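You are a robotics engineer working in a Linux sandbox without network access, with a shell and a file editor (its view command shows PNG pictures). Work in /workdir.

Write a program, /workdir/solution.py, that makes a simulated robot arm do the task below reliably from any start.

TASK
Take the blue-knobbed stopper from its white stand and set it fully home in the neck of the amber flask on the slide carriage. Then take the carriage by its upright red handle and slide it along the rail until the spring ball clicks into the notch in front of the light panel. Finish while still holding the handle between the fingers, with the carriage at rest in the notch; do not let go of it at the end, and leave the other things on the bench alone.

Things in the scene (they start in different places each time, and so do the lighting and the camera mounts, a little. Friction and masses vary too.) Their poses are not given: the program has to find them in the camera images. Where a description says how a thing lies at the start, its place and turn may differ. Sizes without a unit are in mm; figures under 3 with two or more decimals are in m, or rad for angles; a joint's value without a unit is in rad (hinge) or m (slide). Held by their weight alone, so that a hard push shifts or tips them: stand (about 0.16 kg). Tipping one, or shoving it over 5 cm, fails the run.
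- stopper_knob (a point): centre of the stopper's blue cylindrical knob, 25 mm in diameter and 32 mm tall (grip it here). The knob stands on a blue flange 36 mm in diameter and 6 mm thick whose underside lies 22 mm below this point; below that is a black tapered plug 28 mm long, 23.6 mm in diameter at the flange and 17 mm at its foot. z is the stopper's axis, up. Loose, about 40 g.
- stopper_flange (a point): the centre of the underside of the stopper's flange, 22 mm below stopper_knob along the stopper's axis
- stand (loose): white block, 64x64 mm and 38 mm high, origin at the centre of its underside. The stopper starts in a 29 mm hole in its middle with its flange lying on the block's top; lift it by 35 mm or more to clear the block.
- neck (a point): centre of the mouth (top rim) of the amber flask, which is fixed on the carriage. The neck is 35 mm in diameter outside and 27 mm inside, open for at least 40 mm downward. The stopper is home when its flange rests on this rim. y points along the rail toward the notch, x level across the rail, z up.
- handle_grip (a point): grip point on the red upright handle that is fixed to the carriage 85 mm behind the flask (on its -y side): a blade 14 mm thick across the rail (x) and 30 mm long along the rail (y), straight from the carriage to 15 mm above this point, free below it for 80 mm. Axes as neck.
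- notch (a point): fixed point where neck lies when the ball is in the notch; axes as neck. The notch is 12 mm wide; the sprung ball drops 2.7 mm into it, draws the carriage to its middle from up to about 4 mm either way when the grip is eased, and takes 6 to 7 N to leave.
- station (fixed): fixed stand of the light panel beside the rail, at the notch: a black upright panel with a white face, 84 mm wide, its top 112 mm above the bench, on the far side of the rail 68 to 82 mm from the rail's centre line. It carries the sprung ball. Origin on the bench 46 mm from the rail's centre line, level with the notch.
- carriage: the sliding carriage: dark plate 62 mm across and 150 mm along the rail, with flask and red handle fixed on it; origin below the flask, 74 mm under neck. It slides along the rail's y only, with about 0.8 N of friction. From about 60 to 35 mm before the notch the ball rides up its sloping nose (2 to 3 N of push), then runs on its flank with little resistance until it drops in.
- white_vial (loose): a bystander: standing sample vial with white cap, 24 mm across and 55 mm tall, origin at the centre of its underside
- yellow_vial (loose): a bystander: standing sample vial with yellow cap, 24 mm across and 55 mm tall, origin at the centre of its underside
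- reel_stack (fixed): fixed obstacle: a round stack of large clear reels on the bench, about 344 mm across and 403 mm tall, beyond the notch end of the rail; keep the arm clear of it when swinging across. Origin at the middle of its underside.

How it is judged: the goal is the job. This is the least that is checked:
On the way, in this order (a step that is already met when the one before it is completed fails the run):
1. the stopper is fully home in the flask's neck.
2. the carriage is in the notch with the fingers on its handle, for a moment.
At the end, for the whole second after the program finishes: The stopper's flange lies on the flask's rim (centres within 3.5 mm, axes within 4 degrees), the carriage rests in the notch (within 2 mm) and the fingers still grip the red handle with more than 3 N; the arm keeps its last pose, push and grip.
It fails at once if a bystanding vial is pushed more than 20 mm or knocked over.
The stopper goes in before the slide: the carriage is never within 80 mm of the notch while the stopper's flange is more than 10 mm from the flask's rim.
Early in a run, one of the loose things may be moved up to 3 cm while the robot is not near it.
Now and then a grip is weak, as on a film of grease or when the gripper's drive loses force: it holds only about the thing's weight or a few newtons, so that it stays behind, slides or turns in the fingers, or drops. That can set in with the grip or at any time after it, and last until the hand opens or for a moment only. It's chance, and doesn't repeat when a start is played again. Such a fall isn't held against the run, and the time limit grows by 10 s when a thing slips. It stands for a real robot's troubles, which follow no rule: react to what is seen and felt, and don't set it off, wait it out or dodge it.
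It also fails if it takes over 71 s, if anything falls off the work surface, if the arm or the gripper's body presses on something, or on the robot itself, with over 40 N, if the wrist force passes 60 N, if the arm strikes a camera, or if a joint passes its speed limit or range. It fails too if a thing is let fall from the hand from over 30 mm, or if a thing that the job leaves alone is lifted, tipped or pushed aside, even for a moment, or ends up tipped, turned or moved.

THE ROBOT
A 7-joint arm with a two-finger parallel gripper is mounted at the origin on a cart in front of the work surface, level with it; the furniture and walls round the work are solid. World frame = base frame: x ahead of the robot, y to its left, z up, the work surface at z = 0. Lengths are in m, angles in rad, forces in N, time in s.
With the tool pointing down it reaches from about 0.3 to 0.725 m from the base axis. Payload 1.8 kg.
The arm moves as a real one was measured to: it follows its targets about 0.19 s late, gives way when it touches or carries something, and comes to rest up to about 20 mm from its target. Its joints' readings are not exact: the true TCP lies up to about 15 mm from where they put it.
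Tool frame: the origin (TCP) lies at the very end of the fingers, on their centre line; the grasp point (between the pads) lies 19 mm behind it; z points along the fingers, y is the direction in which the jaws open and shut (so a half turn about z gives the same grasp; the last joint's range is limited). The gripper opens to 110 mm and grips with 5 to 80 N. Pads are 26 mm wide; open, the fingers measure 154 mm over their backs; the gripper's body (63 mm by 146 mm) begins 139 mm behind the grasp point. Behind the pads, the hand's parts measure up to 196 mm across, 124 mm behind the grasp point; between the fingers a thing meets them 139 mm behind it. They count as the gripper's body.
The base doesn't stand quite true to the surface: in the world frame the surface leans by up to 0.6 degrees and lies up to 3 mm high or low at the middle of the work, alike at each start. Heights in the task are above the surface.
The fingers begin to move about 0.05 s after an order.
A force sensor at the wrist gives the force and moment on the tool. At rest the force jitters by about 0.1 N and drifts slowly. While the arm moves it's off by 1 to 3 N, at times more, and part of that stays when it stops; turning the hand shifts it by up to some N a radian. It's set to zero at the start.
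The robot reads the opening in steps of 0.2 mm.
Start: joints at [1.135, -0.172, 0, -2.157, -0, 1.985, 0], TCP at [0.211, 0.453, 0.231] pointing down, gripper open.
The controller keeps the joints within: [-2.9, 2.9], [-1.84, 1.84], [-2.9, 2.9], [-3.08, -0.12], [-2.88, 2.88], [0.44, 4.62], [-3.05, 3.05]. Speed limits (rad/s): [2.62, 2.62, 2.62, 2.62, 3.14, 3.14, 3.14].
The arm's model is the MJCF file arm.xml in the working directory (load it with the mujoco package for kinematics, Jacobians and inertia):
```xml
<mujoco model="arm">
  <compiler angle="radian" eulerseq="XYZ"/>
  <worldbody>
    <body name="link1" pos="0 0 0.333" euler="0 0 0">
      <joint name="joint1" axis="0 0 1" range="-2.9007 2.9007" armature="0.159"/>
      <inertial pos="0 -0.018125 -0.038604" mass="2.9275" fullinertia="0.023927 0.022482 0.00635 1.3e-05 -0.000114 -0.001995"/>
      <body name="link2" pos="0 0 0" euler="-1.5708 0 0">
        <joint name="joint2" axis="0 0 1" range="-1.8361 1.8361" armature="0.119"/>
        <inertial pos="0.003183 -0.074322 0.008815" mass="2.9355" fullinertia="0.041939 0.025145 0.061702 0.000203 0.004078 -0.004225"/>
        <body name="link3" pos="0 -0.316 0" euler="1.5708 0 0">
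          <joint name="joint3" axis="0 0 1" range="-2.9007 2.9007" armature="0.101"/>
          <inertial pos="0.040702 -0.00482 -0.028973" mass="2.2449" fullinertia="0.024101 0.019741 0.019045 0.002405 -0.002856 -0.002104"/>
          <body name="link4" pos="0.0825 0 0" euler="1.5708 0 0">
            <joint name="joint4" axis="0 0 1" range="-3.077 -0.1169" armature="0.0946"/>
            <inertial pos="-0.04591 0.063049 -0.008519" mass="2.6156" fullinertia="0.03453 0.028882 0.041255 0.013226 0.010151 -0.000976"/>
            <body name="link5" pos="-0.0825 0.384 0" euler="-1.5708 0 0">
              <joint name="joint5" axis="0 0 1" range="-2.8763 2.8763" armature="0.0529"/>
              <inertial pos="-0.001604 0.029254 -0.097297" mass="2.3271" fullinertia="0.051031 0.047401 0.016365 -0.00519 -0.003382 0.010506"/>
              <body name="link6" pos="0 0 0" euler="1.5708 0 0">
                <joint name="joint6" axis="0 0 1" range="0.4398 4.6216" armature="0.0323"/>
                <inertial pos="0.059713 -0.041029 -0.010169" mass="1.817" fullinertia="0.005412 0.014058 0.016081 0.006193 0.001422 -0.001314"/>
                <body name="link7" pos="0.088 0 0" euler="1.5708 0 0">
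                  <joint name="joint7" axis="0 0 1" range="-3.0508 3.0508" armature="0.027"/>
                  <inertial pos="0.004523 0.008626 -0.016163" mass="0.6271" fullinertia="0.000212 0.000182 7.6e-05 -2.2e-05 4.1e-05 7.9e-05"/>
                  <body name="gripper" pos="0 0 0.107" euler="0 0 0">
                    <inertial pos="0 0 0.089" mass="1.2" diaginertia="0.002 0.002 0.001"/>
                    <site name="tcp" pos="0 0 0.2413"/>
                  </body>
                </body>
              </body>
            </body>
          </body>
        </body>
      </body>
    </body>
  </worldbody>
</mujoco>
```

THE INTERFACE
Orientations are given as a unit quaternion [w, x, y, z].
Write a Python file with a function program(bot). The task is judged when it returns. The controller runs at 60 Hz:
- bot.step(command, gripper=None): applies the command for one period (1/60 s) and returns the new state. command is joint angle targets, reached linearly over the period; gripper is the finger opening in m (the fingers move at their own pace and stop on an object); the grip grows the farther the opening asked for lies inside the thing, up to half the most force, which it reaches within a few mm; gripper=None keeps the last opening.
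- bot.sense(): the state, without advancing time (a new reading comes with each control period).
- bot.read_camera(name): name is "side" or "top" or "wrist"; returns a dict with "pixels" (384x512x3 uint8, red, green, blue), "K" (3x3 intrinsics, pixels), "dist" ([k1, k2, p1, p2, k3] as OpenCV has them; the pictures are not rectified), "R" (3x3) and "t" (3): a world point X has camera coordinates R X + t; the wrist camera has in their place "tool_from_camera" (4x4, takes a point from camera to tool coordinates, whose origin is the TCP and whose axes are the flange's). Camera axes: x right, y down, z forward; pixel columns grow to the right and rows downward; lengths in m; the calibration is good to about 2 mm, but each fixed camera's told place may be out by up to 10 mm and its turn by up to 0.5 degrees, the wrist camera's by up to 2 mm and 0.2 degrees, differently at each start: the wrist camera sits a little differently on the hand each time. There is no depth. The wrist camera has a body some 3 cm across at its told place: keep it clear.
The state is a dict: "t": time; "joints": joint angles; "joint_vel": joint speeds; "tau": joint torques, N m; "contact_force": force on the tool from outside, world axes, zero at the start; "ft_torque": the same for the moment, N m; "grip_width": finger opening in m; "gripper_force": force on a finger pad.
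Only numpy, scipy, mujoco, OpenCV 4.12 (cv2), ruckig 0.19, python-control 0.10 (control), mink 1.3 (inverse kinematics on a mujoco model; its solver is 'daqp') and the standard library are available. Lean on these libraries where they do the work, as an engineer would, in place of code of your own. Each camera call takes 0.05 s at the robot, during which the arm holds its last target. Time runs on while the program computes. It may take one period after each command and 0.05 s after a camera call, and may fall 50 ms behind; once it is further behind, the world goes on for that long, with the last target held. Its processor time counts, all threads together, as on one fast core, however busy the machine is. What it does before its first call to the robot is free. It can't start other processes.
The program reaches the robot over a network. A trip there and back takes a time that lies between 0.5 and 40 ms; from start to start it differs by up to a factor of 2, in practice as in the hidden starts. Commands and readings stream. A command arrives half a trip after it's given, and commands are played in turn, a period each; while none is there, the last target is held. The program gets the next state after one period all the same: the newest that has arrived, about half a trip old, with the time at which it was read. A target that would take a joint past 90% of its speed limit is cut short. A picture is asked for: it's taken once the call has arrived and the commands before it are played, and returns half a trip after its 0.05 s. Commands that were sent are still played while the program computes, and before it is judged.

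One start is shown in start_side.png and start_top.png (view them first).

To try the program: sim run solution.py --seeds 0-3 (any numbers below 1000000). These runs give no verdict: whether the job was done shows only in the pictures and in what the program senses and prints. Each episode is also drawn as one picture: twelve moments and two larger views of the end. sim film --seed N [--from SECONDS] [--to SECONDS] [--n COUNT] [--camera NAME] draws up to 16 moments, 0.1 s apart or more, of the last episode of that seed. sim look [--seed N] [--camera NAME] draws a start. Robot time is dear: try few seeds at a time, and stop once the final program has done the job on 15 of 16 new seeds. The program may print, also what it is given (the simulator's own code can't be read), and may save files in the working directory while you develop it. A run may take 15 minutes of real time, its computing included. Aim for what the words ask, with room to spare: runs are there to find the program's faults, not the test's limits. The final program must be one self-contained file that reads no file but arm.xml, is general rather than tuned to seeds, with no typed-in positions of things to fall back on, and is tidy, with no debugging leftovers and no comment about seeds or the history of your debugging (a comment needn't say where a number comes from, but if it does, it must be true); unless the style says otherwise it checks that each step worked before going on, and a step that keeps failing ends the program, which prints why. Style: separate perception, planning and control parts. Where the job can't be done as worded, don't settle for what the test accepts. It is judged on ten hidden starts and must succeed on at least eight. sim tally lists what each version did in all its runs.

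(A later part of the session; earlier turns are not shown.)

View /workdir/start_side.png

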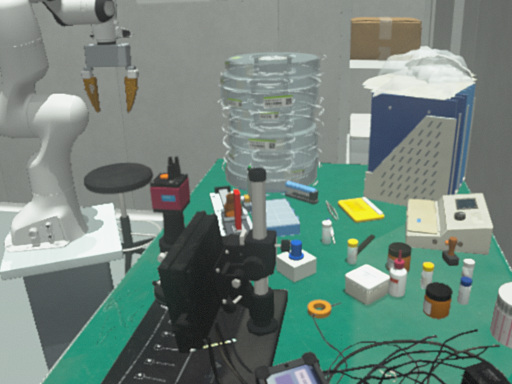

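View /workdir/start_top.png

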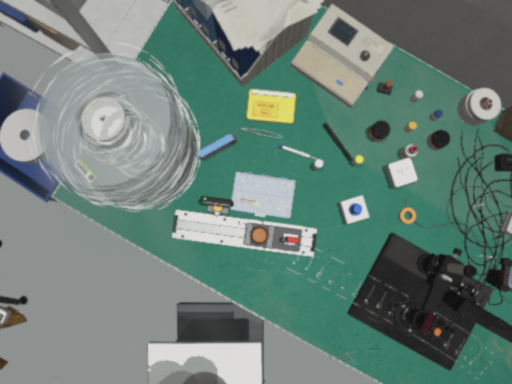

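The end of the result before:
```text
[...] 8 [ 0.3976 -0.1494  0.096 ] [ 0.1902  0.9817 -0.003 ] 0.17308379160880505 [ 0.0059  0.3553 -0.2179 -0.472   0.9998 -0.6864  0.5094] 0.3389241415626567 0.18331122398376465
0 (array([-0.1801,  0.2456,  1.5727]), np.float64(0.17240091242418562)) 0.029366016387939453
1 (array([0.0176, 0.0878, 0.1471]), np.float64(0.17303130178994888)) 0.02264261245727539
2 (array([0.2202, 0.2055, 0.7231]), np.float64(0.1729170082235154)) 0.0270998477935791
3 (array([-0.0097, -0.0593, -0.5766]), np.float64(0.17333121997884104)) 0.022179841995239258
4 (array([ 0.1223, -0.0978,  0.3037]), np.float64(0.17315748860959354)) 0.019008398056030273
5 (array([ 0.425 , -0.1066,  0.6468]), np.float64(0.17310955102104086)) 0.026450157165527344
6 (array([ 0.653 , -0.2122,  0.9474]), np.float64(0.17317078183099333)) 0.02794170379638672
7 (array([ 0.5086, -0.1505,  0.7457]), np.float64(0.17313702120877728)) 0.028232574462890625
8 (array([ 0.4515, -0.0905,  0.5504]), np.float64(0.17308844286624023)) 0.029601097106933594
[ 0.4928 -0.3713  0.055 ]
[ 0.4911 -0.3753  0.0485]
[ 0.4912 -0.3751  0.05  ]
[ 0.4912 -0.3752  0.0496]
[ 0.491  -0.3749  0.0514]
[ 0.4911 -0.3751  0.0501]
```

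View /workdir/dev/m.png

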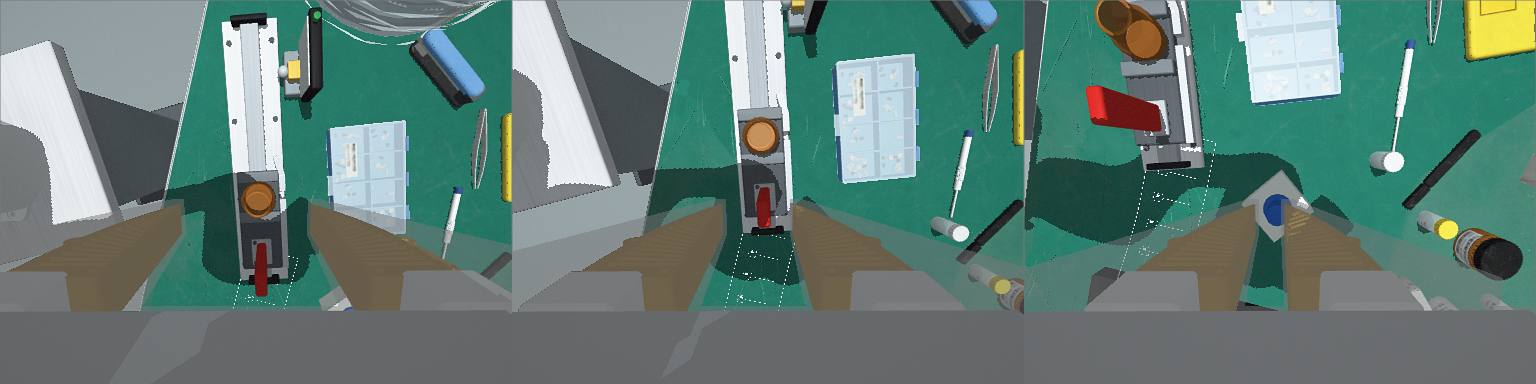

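```bash
cd /workdir; python - <<'E'
p='dev/parts/1_perception.py';s=open(p).read()
a=s.index("def spot_stopper");b=s.index("def trace_slide")
s=s[:a]+'''def stopper_blobs(view, height):
    """Centres of the blue patches that are about the stopper's size."""
    return [b.centre for b in view.blobs(STOPPER, height) if 0.018 < b.width and b.length < 0.060]


def spot_stopper_on_stand(view):
    """A first guess at the knob's centre: the blue patch with the most white round it."""
    def whiteness(centre):
        disc = [view.silhouette([ring(radius, 0.0)], pose_of(centre)) > 0 for radius in (0.029, 0.022)]
        _, saturation, value = view.hsv[disc[0] & ~disc[1]].T
        return np.mean((saturation < 60) & (value > 70))

    centres = [c for c in stopper_blobs(view, STAND_HEIGHT + KNOB_OVER_FLANGE) if np.hypot(*c[:2]) < REACH]
    best = max(centres, key=whiteness, default=None)
    return best if best is not None and whiteness(best) > 0.4 else None


def spot_stopper_near(view, point, within):
    best = min(stopper_blobs(view, point[2]), key=lambda c: np.linalg.norm(c - point), default=None)
    return best if best is not None and np.linalg.norm(best - point) < within else None


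'''+s[b:]
open(p,'w').write(s)
p='dev/parts/0_head.py';s=open(p).read()
s=s.replace("UP = np.array([0.0, 0.0, 1.0])\n","UP = np.array([0.0, 0.0, 1.0])\nREACH = 0.76\n")
open(p,'w').write(s)
E
cat > dev/parts/2_planning.py <<'E'

# ======================================================================================
# Planning: where the hand should be, and timed paths between those poses
# ======================================================================================

# The tool in the neck's axes: fingers down, jaws across the rail, camera towards the notch.
HAND_AXES = np.array([[0.0, 1, 0], [1, 0, 0], [0, 0, -1]])
TIP_CLEARANCE = 0.004       # between the fingertips and the stopper's flange
KNOB_GRASP = pose_of((0, 0, -0.016 + TIP_CLEARANCE), HAND_AXES)     # the tool in the stopper's frame
GRASP_DEPTH = 0.019
SWING_RADIUS = 0.36         # tucked in, the hand passes well inside the reel stack


def hand_at(slide, across=0.0, along=0.0, up=0.0):
    """The tool pointing down, square to the rail, at this offset from the neck."""
    return slide.neck @ pose_of((across, along, up), HAND_AXES)


def swing_via(start, goal):
    middle = unit(unit(start[:2, 3]) + unit(goal[:2, 3])) * SWING_RADIUS
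    return np.r_[middle, max(start[2, 3], goal[2, 3])]


def handle_grasp(slide):
    return hand_at(slide, *(HANDLE_GRIP - GRASP_DEPTH * UP))


def tool_for_flange_gap(slide, held, gap):
    """The tool pose that holds the stopper upright with its flange `gap` above the rim."""
    return slide.neck @ pose_of(UP * (KNOB_OVER_FLANGE + gap)) @ np.linalg.inv(held)


def carry_via(slide, start, goal):
    """A point that leads the hanging stopper round the handle, if the straight way is too near."""
    a, b = place(np.linalg.inv(slide.neck), [start[:3, 3], goal[:3, 3]])
    clearance, front = 0.055, HANDLE_GRIP[1] + 0.015
    if a[1] > front or abs(np.interp(front, [a[1], b[1]], [a[0], b[0]])) > clearance:
        return None
    return place(slide.neck, (np.copysign(clearance, a[0]), front, b[2]))


class Path:
    """A jerk-limited tool path from rest to rest, straight or curved through one via point."""

    TURN_RADIUS = 0.25      # a radian of turn is given as long as this much travel

    def __init__(self, start, goal, speed, acceleration, via=None):
        points = np.array([start[:3, 3], *([] if via is None else [via]), goal[:3, 3]])
        lengths = np.r_[0, np.cumsum(np.linalg.norm(np.diff(points, axis=0), axis=1) + 1e-6)]
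        self.curve = make_interp_spline(lengths / lengths[-1], points, k=len(points) - 1)
        self.start_axes = start[:3, :3]
        self.rotation = Rotation.from_matrix(goal[:3, :3] @ start[:3, :3].T).as_rotvec()
        self.length = max(lengths[-1], self.TURN_RADIUS * np.linalg.norm(self.rotation))
        self.generator = ruckig.Ruckig(1, DT)
        self.input, self.output = ruckig.InputParameter(1), ruckig.OutputParameter(1)
        self.input.target_position = [self.length]
        self.input.max_velocity, self.input.max_acceleration = [speed], [acceleration]
        self.input.max_jerk = [8 * acceleration]

    def brake(self):
        self.input.control_interface = ruckig.ControlInterface.Velocity
        self.input.max_acceleration, self.input.max_jerk = [2.0], [40.0]

    def __iter__(self):
        result = ruckig.Result.Working
        while result == ruckig.Result.Working:
            result = self.generator.update(self.input, self.output)
            self.output.pass_to_input(self.input)
            share = min(self.output.new_position[0] / self.length, 1.0)
            yield pose_of(self.curve(share), turn(share * self.rotation) @ self.start_axes)

E
cat > dev/parts/4_arm.py <<'E'

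class Arm:
    """Tool moves, the gripper and the cameras."""

    BUMP_FORCE = 15.0
    SQUEEZE = 0.008         # asked-for opening inside the thing: enough for the full grip
    FIRM_GRIP = 15.0

    def __init__(self, bot, kinematics):
        self.bot, self.kinematics = bot, kinematics
        self.servo = Servo(bot, kinematics)
        self.opening = self.state["grip_width"]

    @property
    def state(self):
        return self.servo.state

    @property
    def force(self):
        return self.servo.force

    @property
    def pose(self):
        return self.kinematics.tool_pose(self.servo.joints)

    @property
    def aim(self):
        return self.kinematics.tool_pose(self.servo.reference)

    def move(self, goal, speed=0.3, acceleration=0.7, via=None, until=None, touching=False):
        """Follow a path to `goal`. Returns False if `until()` came true and cut it short."""
        path, start_force, stopped = Path(self.aim, goal, speed, acceleration, via), self.force, False
        for pose in path:
            self.servo.step(self.kinematics.solve(pose, self.servo.reference), self.opening, touching)
            bumped = np.linalg.norm(self.force - start_force) > self.BUMP_FORCE
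            if not stopped and (bumped or (until and until())):
                stopped = "bump" if bumped else "condition"
                path.brake()
        if stopped == "bump":
            self.yield_to_contact()
            raise Setback("the hand ran into something")
        return not stopped

    def hold(self, duration, touching=False, push=(0, 0, 0)):
        for _ in range(round(duration / DT)):
            self.servo.step(self.servo.reference, self.opening, touching, push)

    def settle(self, tolerance=0.003, patience=1.0):
        """Wait until the tool is still, and near its aim."""
        self.hold(0.15)
        for _ in range(round(patience / DT)):
            near = np.linalg.norm((self.pose - self.aim)[:3, 3]) < tolerance
            if near and np.abs(self.state["joint_vel"]).max() < 0.008:
                return
            self.hold(DT)

    def yield_to_contact(self):
        """Draw the aim back to where the tool is, so that it stops pressing."""
        for pose in Path(self.aim, self.pose, 0.1, 1.0):
            self.servo.step(self.kinematics.solve(pose, self.servo.reference), self.opening, touching=True)

    def set_fingers(self, opening, touching=False, speed=0.12):
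        steps = max(1, round(abs(opening - self.opening) / speed / DT))
        for self.opening in np.linspace(self.opening, opening, steps + 1)[1:]:
            self.hold(DT, touching)
        self.hold(0.25, touching)

    def grip(self, width):
        self.set_fingers(width - self.SQUEEZE, touching=True)
        return self.holds(width)

    def holds(self, width):
        return abs(self.state["grip_width"] - width) < 0.004 and self.state["gripper_force"] > self.FIRM_GRIP

    def look(self, camera="wrist"):
        picture = self.bot.read_camera(camera)
        return View(picture, self.bot.sense(), self.kinematics)

E
python - <<'E'
p='/workdir/dev/parts/0_head.py';s=open(p).read()
s=s.replace('''says why."""
''','''says why."""


class Setback(Exception):
    """A step went wrong in a way that trying again may mend."""
''',1)
open(p,'w').write(s)
E
cat > dev/parts/5_task.py <<'E'

# ======================================================================================
# The task
# ======================================================================================

class Job:
    def __init__(self, bot, kinematics):
        self.arm = Arm(bot, kinematics)
        self.slide = None

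    def say(self, message):
        print(f"[{self.arm.state['t']:5.1f} s] {message}")

    def run(self):
        arm = self.arm
        top = arm.look("top")
        self.slide, knob = spot_slide(top), spot_stopper_on_stand(top)
        view = self.survey(knob)
        knob = spot_stopper_near(view, knob, 0.07)
        stopper = locate_stopper([view], pose_of(knob, self.slide.neck[:3, :3]), (0.02, 0.02, 0.005), (0.003, 0.003))
        arm.opening = 0.06
        arm.move(shifted(stopper @ KNOB_GRASP, 0.045 * UP))
        arm.settle()
        stopper = locate_stopper([view, arm.look()], stopper, (0.02, 0.02, 0.005), (0.003, 0.003))
        self.say(f"stopper {stopper[:3,3]}")
        arm.move(stopper @ KNOB_GRASP, speed=0.08)
        arm.settle(0.001)
        v=arm.look(); s2=locate_stopper([v], stopper, (0.02, 0.02, 0.002), (0.003, 0.003)); self.say(f"at grasp {(s2-stopper)[:3,3]*1e3}")
        self.say(f"grip {arm.grip(KNOB_WIDTH)} {arm.state['grip_width']} {arm.state['gripper_force']} {arm.force}")
        held = np.linalg.inv(arm.pose) @ stopper
        def check(held):
            v = arm.look(); T=v.tool_pose()
            s = locate_stopper([v], T @ held, (0.002, 0.004, 0.002), (0.1, 0.01))
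            h = np.linalg.inv(T) @ s
            self.say(f"held {h[:3,3]*1e3} {np.degrees(h[:3,2])}")
            return h, v
        held, _ = check(held)
        arm.move(shifted(arm.aim, 0.015 * UP), speed=0.08); arm.settle()
        held, _ = check(held)
        hover = tool_for_flange_gap(self.slide, held, PLUG_LENGTH + 0.012)
        arm.move(shifted(arm.aim, (hover - arm.aim)[2, 3] * UP), speed=0.15)
        arm.move(hover, speed=0.2, acceleration=0.5, via=carry_via(self.slide, arm.aim, hover))
        arm.settle()
        held, v = check(held)
        s = relocate_slide(v, self.slide); self.say(f"neck moved {(s.neck-self.slide.neck)[:3,3]*1e3}"); self.slide = s
        arm.move(tool_for_flange_gap(self.slide, held, PLUG_LENGTH + 0.006), speed=0.05); arm.settle(0.001)
        f0 = arm.force
        r=arm.move(tool_for_flange_gap(self.slide, held, 0.004), speed=0.03, until=lambda: (arm.force - f0)[2] > 4)
        r2=arm.move(tool_for_flange_gap(self.slide, held, -0.015), speed=0.012, until=lambda: (arm.force - f0)[2] > 3.5, touching=True)
        arm.hold(0.2, True)
        self.say(f"inserted {r} {r2} {(arm.pose - tool_for_flange_gap(self.slide, held, 0))[:3,3]*1e3} {arm.force-f0}")
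        arm.yield_to_contact()
        arm.set_fingers(0.06, touching=True)
        v1 = arm.look()
        arm.move(hand_at(self.slide, up=0.065), speed=0.15)
        arm.move(hand_at(self.slide, along=HANDLE_GRIP[1], up=0.065)); arm.settle()
        v2 = arm.look()
        s = relocate_slide(v2, self.slide); self.say(f"neck moved {(s.neck-self.slide.neck)[:3,3]*1e3}"); self.slide = s
        st = locate_stopper([v1, v2], s.neck @ pose_of(UP * KNOB_OVER_FLANGE), (0.01, 0.01, 0.01), (0.2, 0.2))
        rel = np.linalg.inv(s.neck) @ st; self.say(f"seat {place(rel,-UP*KNOB_OVER_FLANGE)*1e3} {np.degrees(rel[:2,2])}")
        arm.move(handle_grasp(s), speed=0.1); arm.settle(0.001)
        f0 = arm.force
        self.say(f"grip {arm.grip(HANDLE_WIDTH)} {arm.state['grip_width']} {arm.state['gripper_force']} {arm.force-f0}")
        arm.look()
        goal = handle_grasp(s.advanced(s.travel))
        arm.move(shifted(goal, -0.02 * s.along), speed=0.06, touching=True)
        arm.move(shifted(goal, 0.008 * s.along), speed=0.012, touching=True, until=lambda: (arm.force - f0) @ s.along < -4)
        def where(n):
            self.say(f"{n} {place(np.linalg.inv(goal), arm.pose[:3,3])*1e3} {(arm.force-f0)@s.neck[:3,:3]}")
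        where('end'); arm.hold(0.3, True); where('hold'); arm.yield_to_contact(); arm.hold(0.3, True); where('yield')
        for p in (4, 0, -4, 0, 6, 0, -6, 0):
            arm.hold(0.5, True, p * s.along); where(p)
        s2 = relocate_slide(arm.look(), s.advanced(s.travel)); self.say(f"left {s2.travel*1e3} {(s2.neck-s.notch)[:3,3]*1e3}")
        arm.set_fingers(0.02, True); arm.hold(0.3, True)
        s2 = relocate_slide(arm.look(), s.advanced(s.travel)); self.say(f"left {s2.travel*1e3} {(s2.neck-s.notch)[:3,3]*1e3}")
        arm.grip(HANDLE_WIDTH); where('regrip')

    def survey(self, knob):
        arm, outlines = self.arm, []
        first = hand_at(self.slide, across=-0.02, along=0.01, up=0.12)
        stops = [first, hand_at(self.slide, across=0.01, along=-0.075, up=0.085),
                 pose_of(knob + 0.13 * UP, first[:3, :3])]
        for stop in stops:
            arm.move(stop, speed=0.45, acceleration=0.9, via=swing_via(arm.aim, stop) if stop is first else None)
            arm.settle(0.01)
            view = arm.look()
            guess = spot_slide(view) if stop is first else self.slide
            outlines += trace_slide(view, guess, margin=15)
            self.slide, offsets, misfit = calibrate(outlines, guess, arm.kinematics.reading_offsets)
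            arm.servo.recalibrate(offsets)
            self.say(f"cal {len(outlines)} {self.slide.neck[:3,3]} {self.slide.travel} {np.degrees(offsets)} {misfit}")
        return view


def program(bot):
    kinematics = Kinematics()
    try:
        Job(bot, kinematics).run()
    except Failure as failure:
        print(f"Stopped: {failure}")
E
cat > dev/tail.py <<'E'

_program = program
def program(bot):
    import pickle, time, traceback, os
    np.set_printoptions(precision=3, suppress=True, linewidth=170)
    log, pics = [], []
    class B:
        def sense(s): return bot.sense()
        def step(s, c, g=None):
            if 'INJECT' in globals(): g = INJECT(bot.sense(), g)
            r = bot.step(c, g); log.append((np.array(c), g, r)); return r
        def read_camera(s, n):
            c = bot.read_camera(n); pics.append((n, c, bot.sense())); return c
    b = B()
    try: _program(b)
    except Exception: traceback.print_exc(file=__import__('sys').stdout)
    name = f"/workdir/dev/logs/{int(time.time()*1000)%10**9}.pkl"
    print(name)
    pickle.dump((log, pics), open(name, 'wb'))
E
mkdir -p dev/logs; cat > dev/build.sh <<'E'
cd /workdir; cat dev/parts/*.py > solution.py; cat solution.py dev/tail.py > dev/logged.py
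E
sh dev/build.sh; sim run dev/logged.py --seeds 1
```

```text
seed 1: ran (34.53 s, 0.19 s of it while the program computed)
  peaks (forces smoothed over 0.04 s; joint_speed as a share of its limit): {'wrist_N': 6.24, 'joint_speed': 0.5}
  printed:
    [  2.1 s] cal 3 [ 0.445 -0.126  0.101] 0.14971685595876663 [-0.024  0.108 -0.363  0.02   0.794 -0.684 -0.017] 0.22426777968500627
    [  3.4 s] cal 6 [ 0.443 -0.118  0.1  ] 0.14927013360192307 [-0.068 -0.131  0.389 -0.316  1.249 -0.837  0.373] 0.21205417778235952
    [  4.8 s] cal 7 [ 0.443 -0.12   0.1  ] 0.14932507367020123 [ 0.021  0.054  0.149 -0.134  1.062 -0.876  0.55 ] 0.4257629819324406
    [  6.4 s] stopper [ 0.485 -0.394  0.056]
    [  8.4 s] at grasp [0.    0.333 1.773]
    [  9.1 s] grip False 0.030012 40.004420360855875 [0.306 0.508 0.182]
    [  9.1 s] held [  0.564  -2.853 -13.332] [ -0.449  -0.448 -57.292]
    [  9.8 s] held [  0.465  -2.862 -12.924] [ -0.871  -0.676 -57.285]
    [ 13.6 s] held [  0.507  -2.731 -14.029] [ -0.519  -0.472 -57.291]
    [ 13.6 s] neck moved [ 0.308  0.792 -0.034]
    [ 17.4 s] inserted True False [ 0.743  0.451 -5.93 ] [-1.508 -0.69   3.502]
    [ 20.1 s] neck moved [-0.178  0.895  0.227]
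    [ 20.1 s] seat [ 0.889  0.667 -0.52 ] [0.452 0.853]
    [ 22.2 s] grip True 0.012078 40.00633003015537 [1.154 0.554 0.07 ]
    [ 27.1 s] end [ 0.751  2.707 -0.576] [ 0.357 -4.265  1.113]
    [ 27.4 s] hold [ 0.726  2.697 -0.566] [ 0.479 -3.759  0.936]
    [ 28.0 s] yield [ 0.377  2.839 -0.602] [-0.94  -0.326  1.154]
    [ 28.5 s] 4 [ 0.567  2.821 -0.585] [-1.381 -2.65   1.325]
    [ 29.0 s] 0 [ 0.491  2.843 -0.608] [-1.161 -1.354  1.195]
    [ 29.5 s] -4 [ 0.15   2.796 -0.605] [-0.284  2.372  0.513]
    [ 30.0 s] 0 [ 0.199  2.822 -0.609] [-0.541  1.219  0.734]
    [ 30.5 s] 6 [ 0.762  2.901 -0.629] [-1.794 -4.206  1.525]
    [ 31.0 s] 0 [ 0.52   2.844 -0.594] [-1.206 -1.008  0.992]
    [ 31.5 s] -6 [-0.035  2.787 -0.598] [0.055 4.393 0.241]
    [ 32.0 s] 0 [ 0.22   2.802 -0.598] [-0.734  1.145  0.662]
    [ 32.0 s] left 0.10558342509935868 [ 0.671  0.211 -0.444]
    [ 32.7 s] left -0.011886495049637746 [ 0.583  0.272 -0.09 ]
    [ 33.2 s] regrip [ 0.208  2.801 -0.593] [-0.886 -0.018  0.392]
    /workdir/dev/logs/222551974.pkl
seed 1 drawn, picture: /workdir/pics/film_3_1.png
1 run
```

```bash
cd /workdir; cat > dev/show.py <<'E'
import pickle,cv2,numpy as np,sys,glob,os
exec(open('solution.py').read())
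import matplotlib.pyplot as plt
f=sys.argv[1] if len(sys.argv)>1 and sys.argv[1]!='-' else max(glob.glob('dev/logs/*.pkl'),key=os.path.getmtime)
log,pics=pickle.load(open(f,'rb'))
T=[]
for n,c,s in pics:
    im=c['pixels'][:,:,::-1]
    im=cv2.resize(im[110:290,160:340] if n=='wrist' else im,(400,400),interpolation=cv2.INTER_CUBIC);cv2.putText(im,f"{s['t']:.1f}",(5,20),0,.7,(0,255,255),2);T.append(im)
while len(T)%5:T.append(T[0]*0)
cv2.imwrite('dev/m.png',np.vstack([np.hstack(T[i:i+5]) for i in range(0,len(T),5)]))
k=Kinematics();t=np.array([s['t'] for _,_,s in log]);P=np.array([k.tool_pose(s['joints'])[:3,3] for _,_,s in log])
fig,ax=plt.subplots(5,1,figsize=(18,13),sharex=True)
ax[0].plot(t,P[:,2]);ax[1].plot(t,P[:,0]-.45,t,P[:,1]+.2);ax[1].set_ylim(-.25,.2);ax[2].plot(t,[s['contact_force'] for _,_,s in log]);ax[3].plot(t,[s['grip_width'] for _,_,s in log],t,[g for _,g,s in log]);ax[4].plot(t,[s['gripper_force'] for _,_,s in log])
for a in ax:a.grid()
if len(sys.argv)>3: ax[0].set_xlim(float(sys.argv[2]),float(sys.argv[3]))
plt.tight_layout();plt.savefig('dev/m2.png',dpi=85)
E
python dev/show.py
```

View /workdir/dev/m.png

View /workdir/dev/m2.png

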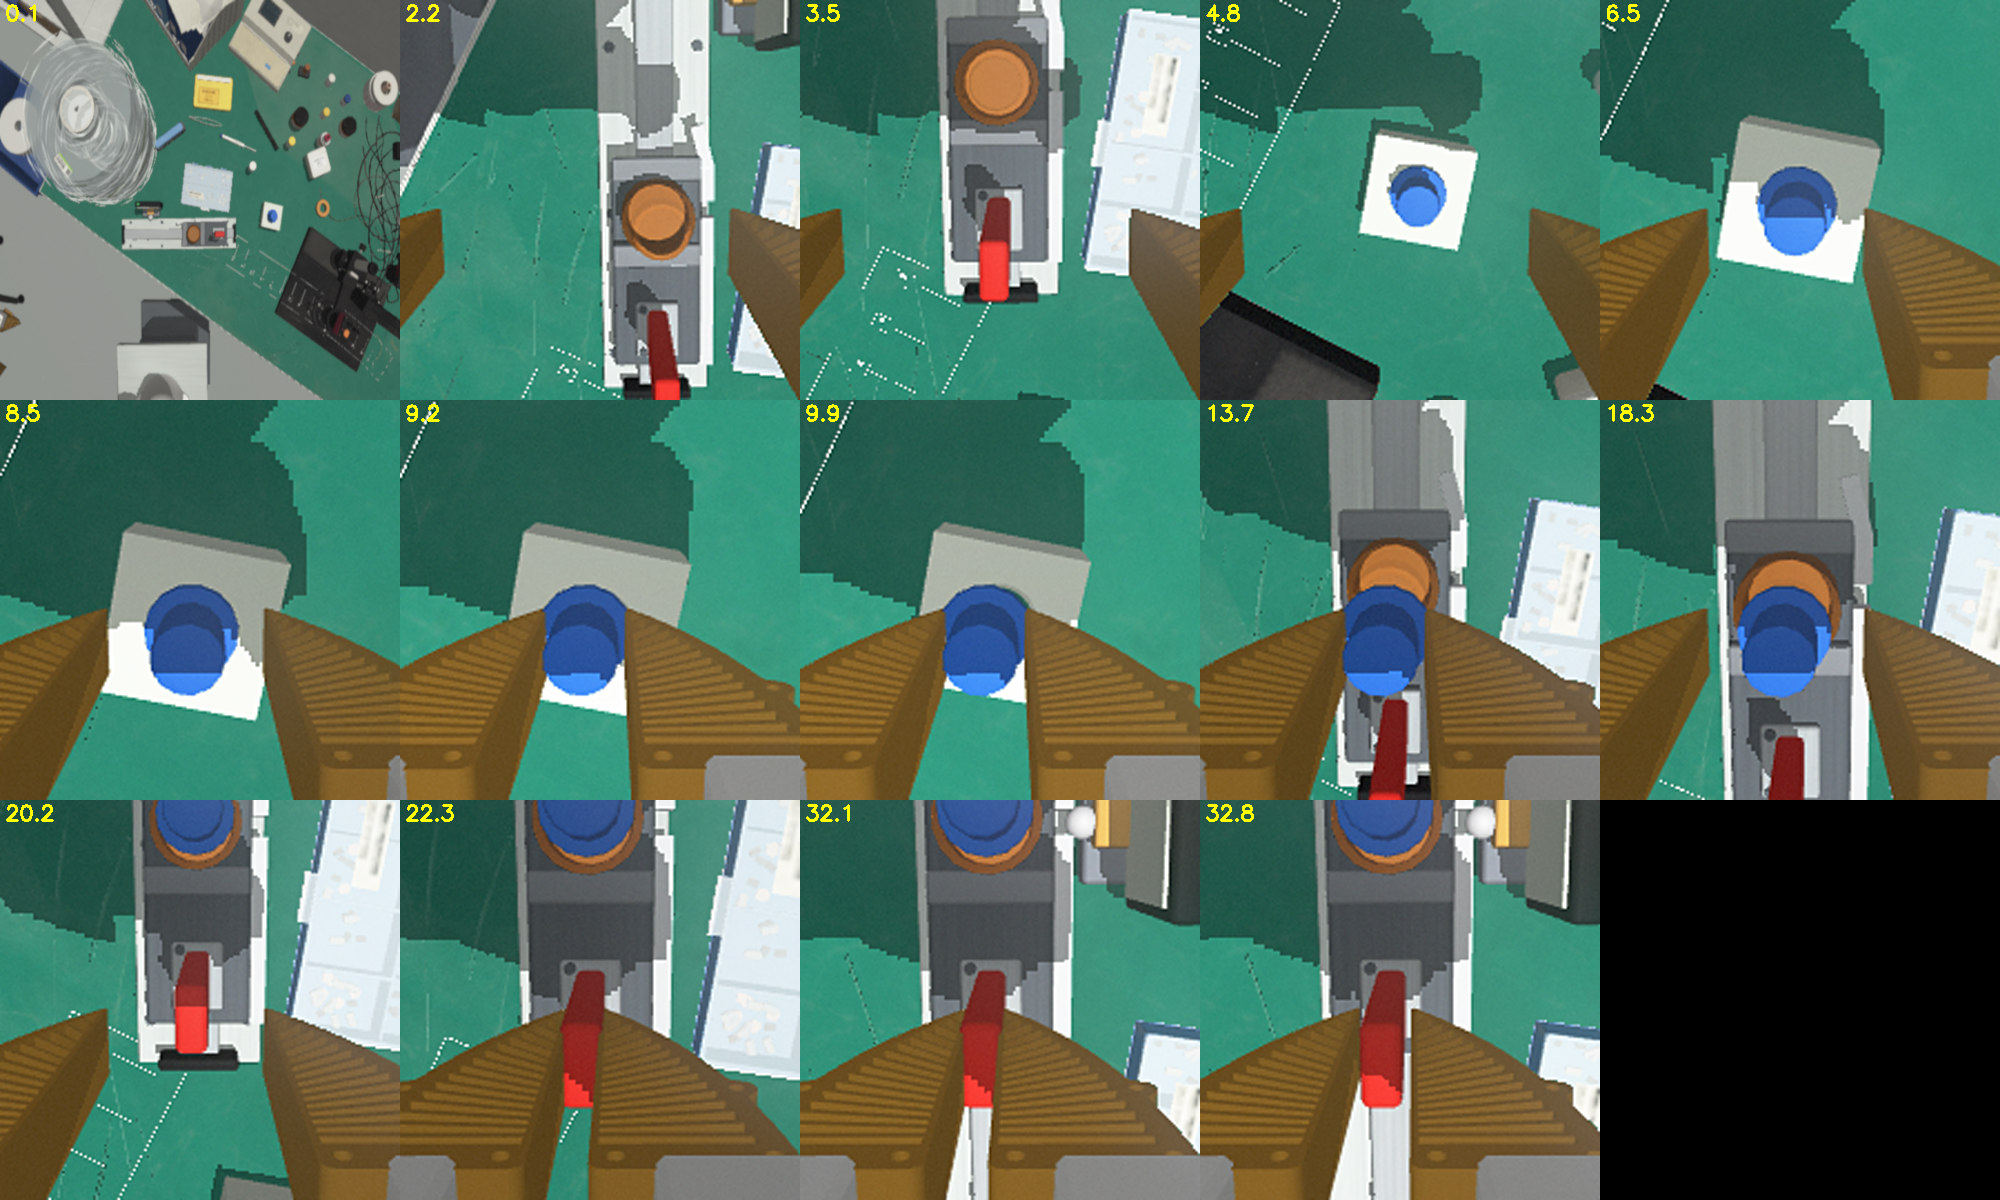

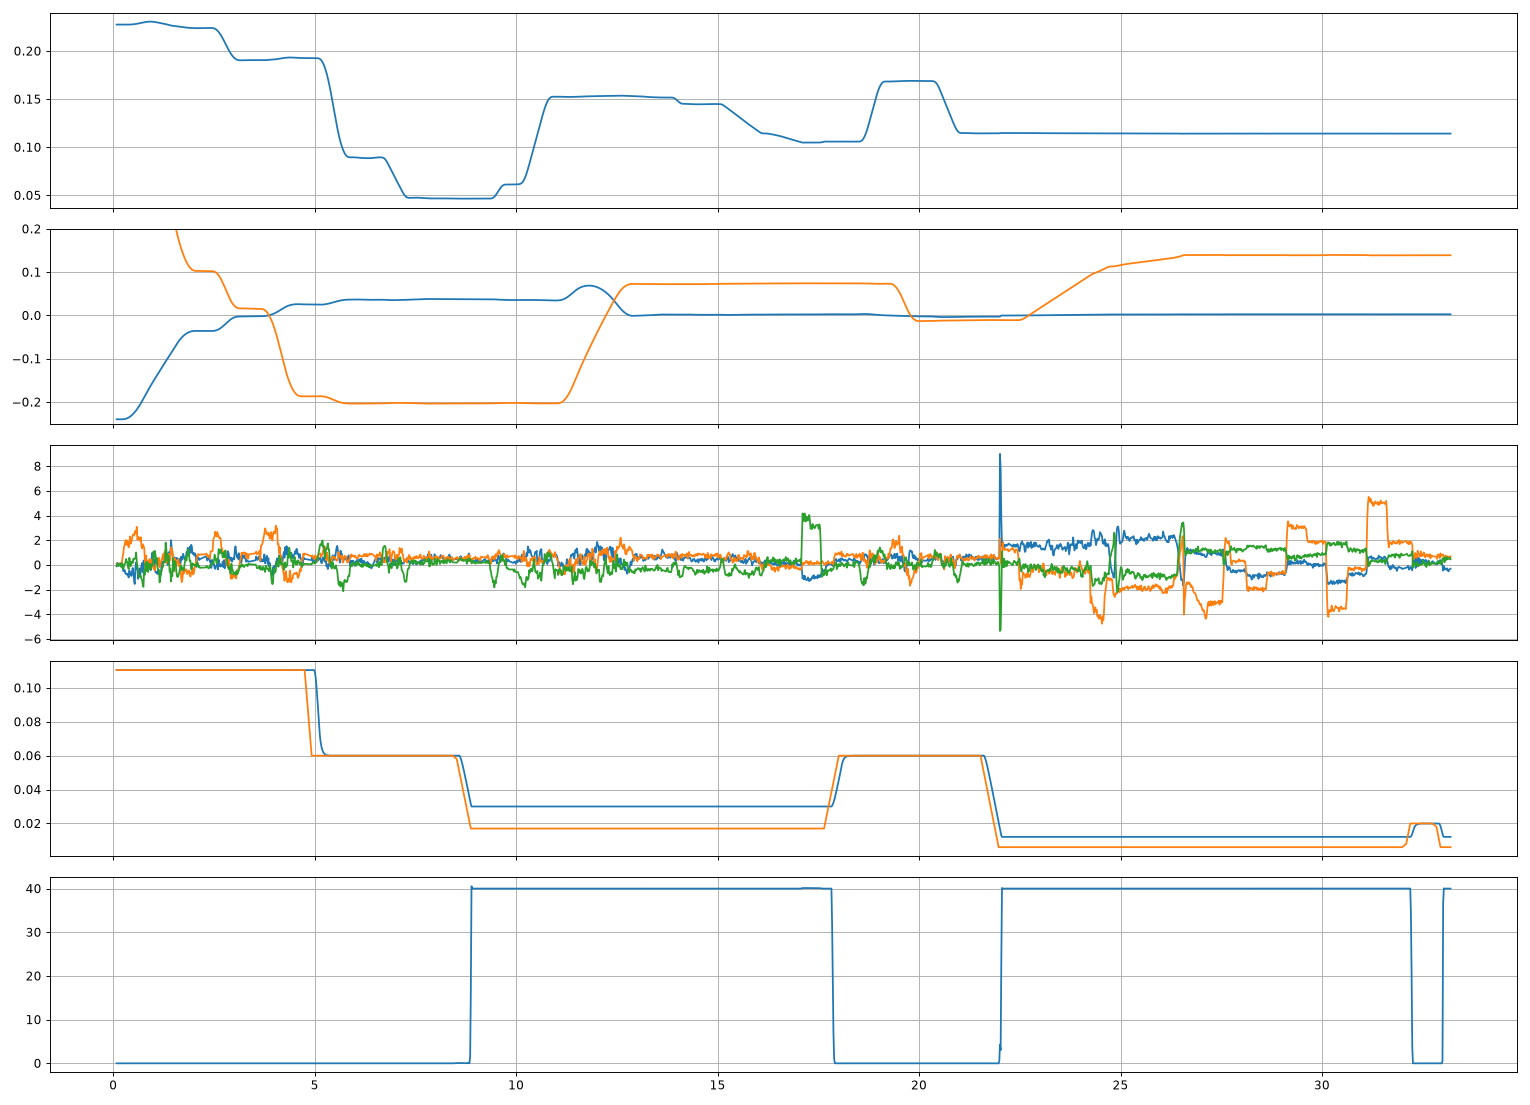

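```bash
cd /workdir; cat > dev/e.py <<'E'
import pickle,numpy as np
exec(open('solution.py').read())
np.set_printoptions(precision=3,suppress=True,linewidth=220)
log,pics=pickle.load(open('dev/logs/222551974.pkl','rb'))
for i,v,us in [(3,200,range(240,275)),(4,200,range(226,272)),(5,212,range(220,272))]:
    im=pics[i][1]['pixels'];print(i);print(im[v,list(us)].T);print(cv2.cvtColor(im,cv2.COLOR_RGB2HSV)[v,list(us),1])
print(pics[3][1]['K'],pics[3][1]['dist'],pics[3][1]['tool_from_camera'])
k=Kinematics();k.reading_offsets=np.radians([ 0.021 , 0.054 , 0.149 ,-0.134,  1.062 ,-0.876 , 0.55 ])
V=[View(c,s,k) for n,c,s in pics]
for vs in ([3],[4],[5],[3,4],[3,5],[3,4,5]): print(vs,locate_stopper([V[i] for i in vs],pose_of([.485,-.394,.06]),(.02,.02,.05),(.003,.003))[:3,3]*1e3)
for i,v in enumerate(V): print(i,v.tool_pose()[:3,3]*1e3)
for i in (6,7,8): print(locate_stopper([V[i]],V[i].tool_pose()@np.linalg.inv(KNOB_GRASP),(.02,.02,.05),(.03,.003))[:3,3]*1e3-V[i].tool_pose()[:3,3]*1e3)
for i in (9,10,11): print(locate_stopper([V[i]],pose_of([.443,-.12,.122]),(.02,.02,.05),(.003,.003))[:3,3]*1e3)
E
python dev/e.py
```

```text
3
[[249 249 249 250 255 229  63  74  66  64  77  75  74  75  75  76  76  78  81  80  80  77  83  83  84  81  77  64  79  76 131 255 251 249 249]
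 [251 251 251 252 255 240 137 142 121 120 145 141 142 143 142 143 142 144 147 146 148 145 148 149 149 148 143 104 146 144 173 255 252 251 251]
 [246 246 247 247 247 243 245 245 220 223 246 242 242 242 243 242 242 243 244 243 244 243 244 244 243 244 243 183 247 243 228 247 247 247 247]]
[  5   5   4   5   8  15 189 178 179 182 175 176 177 176 176 175 175 173 170 171 171 174 168 168 167 170 174 166 173 175 108   8   5   4   4]
4
[[252 252 254 255 162  51  44  54  52  55  50  50  47  47  49  52  54  58  61  57  57  55  56  58  56  60  56  56  54  53  56  53  54  53  56  57  58  57  57  59 109 172 168 166 165 162]
 [253 253 255 255 166 118  80  86  87  89  83  72  71  73  79  87  90  92  95  91  92  91  91  94  92  92  91  89  84  75  77  75  74  75  83  93  91  91  92  90 128 179 173 173 172 170]
 [250 250 252 255 157 237 145 152 153 156 140 114 115 114 133 153 157 159 161 158 158 157 157 159 158 160 158 151 137 120 119 118 117 114 135 156 154 155 155 155 148 165 163 162 161 160]]
[  3   3   3   0  14 200 178 164 168 165 164 143 151 150 161 168 167 162 158 163 163 166 164 162 165 159 165 160 154 142 135 140 137 136 149 162 159 161 161 158  67  20  15  16  16  15]
5
[[251 251 252 255 230  26  41  42  42  41  49  43  43  38  39  44  42  43  49  51  49  48  51  50  52  52  50  51  48  52  47  44  45  44  42  45  48  45  43  40  48  52  51  48  50  50  47 101 166 160 160 161]
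 [252 252 253 255 237  64  76  78  79  78  82  65  65  64  65  68  66  76  81  84  85  84  87  86  86  86  85  87  85  83  76  67  65  66  65  68  68  66  66  62  74  84  84  85  82  81  78 118 171 167 167 168]
 [248 248 249 251 229 140 145 146 149 143 148 113 110 108 110 112 115 139 145 154 153 152 153 151 152 151 153 153 154 147 128 113 108 109 108 111 111 109 108 103 127 149 148 148 143 147 144 130 157 155 155 155]]
[  4   4   4   4   9 208 183 182 183 182 171 158 155 165 165 155 162 176 169 171 173 174 170 171 168 167 172 170 176 165 161 156 149 152 156 152 145 150 153 156 159 166 167 172 166 168 172  57  21  18  18  20]
[[267.685   0.    255.435]
 [  0.    267.685 193.465]
 [  0.      0.      1.   ]] [-0.  0.  0.  0.  0.] [[-0.    -0.98  -0.198  0.064]
 [ 1.    -0.    -0.     0.008]
 [ 0.    -0.198  0.98  -0.221]
 [ 0.     0.     0.     1.   ]]
[3] [ 485.291 -394.616   51.24 ]
[4] [ 485.427 -393.807   56.018]
[5] [ 485.38  -393.502   57.421]
[3, 4] [ 485.366 -393.907   55.278]
[3, 5] [ 485.344 -393.515   57.128]
[3, 4, 5] [ 485.375 -393.587   56.86 ]
0 [201.353 448.305 224.759]
1 [409.488 -89.681 221.166]
2 [ 444.279 -176.315  187.648]
3 [ 474.659 -377.218  189.553]
4 [ 484.787 -394.208   86.052]
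5 [ 485.734 -394.616   43.527]
6 [ 485.696 -394.58    43.512]
7 [ 483.875 -393.246   58.251]
8 [ 447.104 -120.913  148.798]
9 [ 447.321 -119.616  103.006]
10 [ 444.102 -204.783  165.856]
11 [ 445.766 -203.438  111.849]
12 [446.543 -55.295 111.335]
13 [446.562 -55.283 111.357]
[-2.808  1.298 15.101]
[-2.782  0.897 13.825]
[-2.448  1.679 16.4  ]
[ 444.367 -118.928  117.672]
[ 444.056 -116.83   114.846]
[ 444.289 -117.055  117.115]
```

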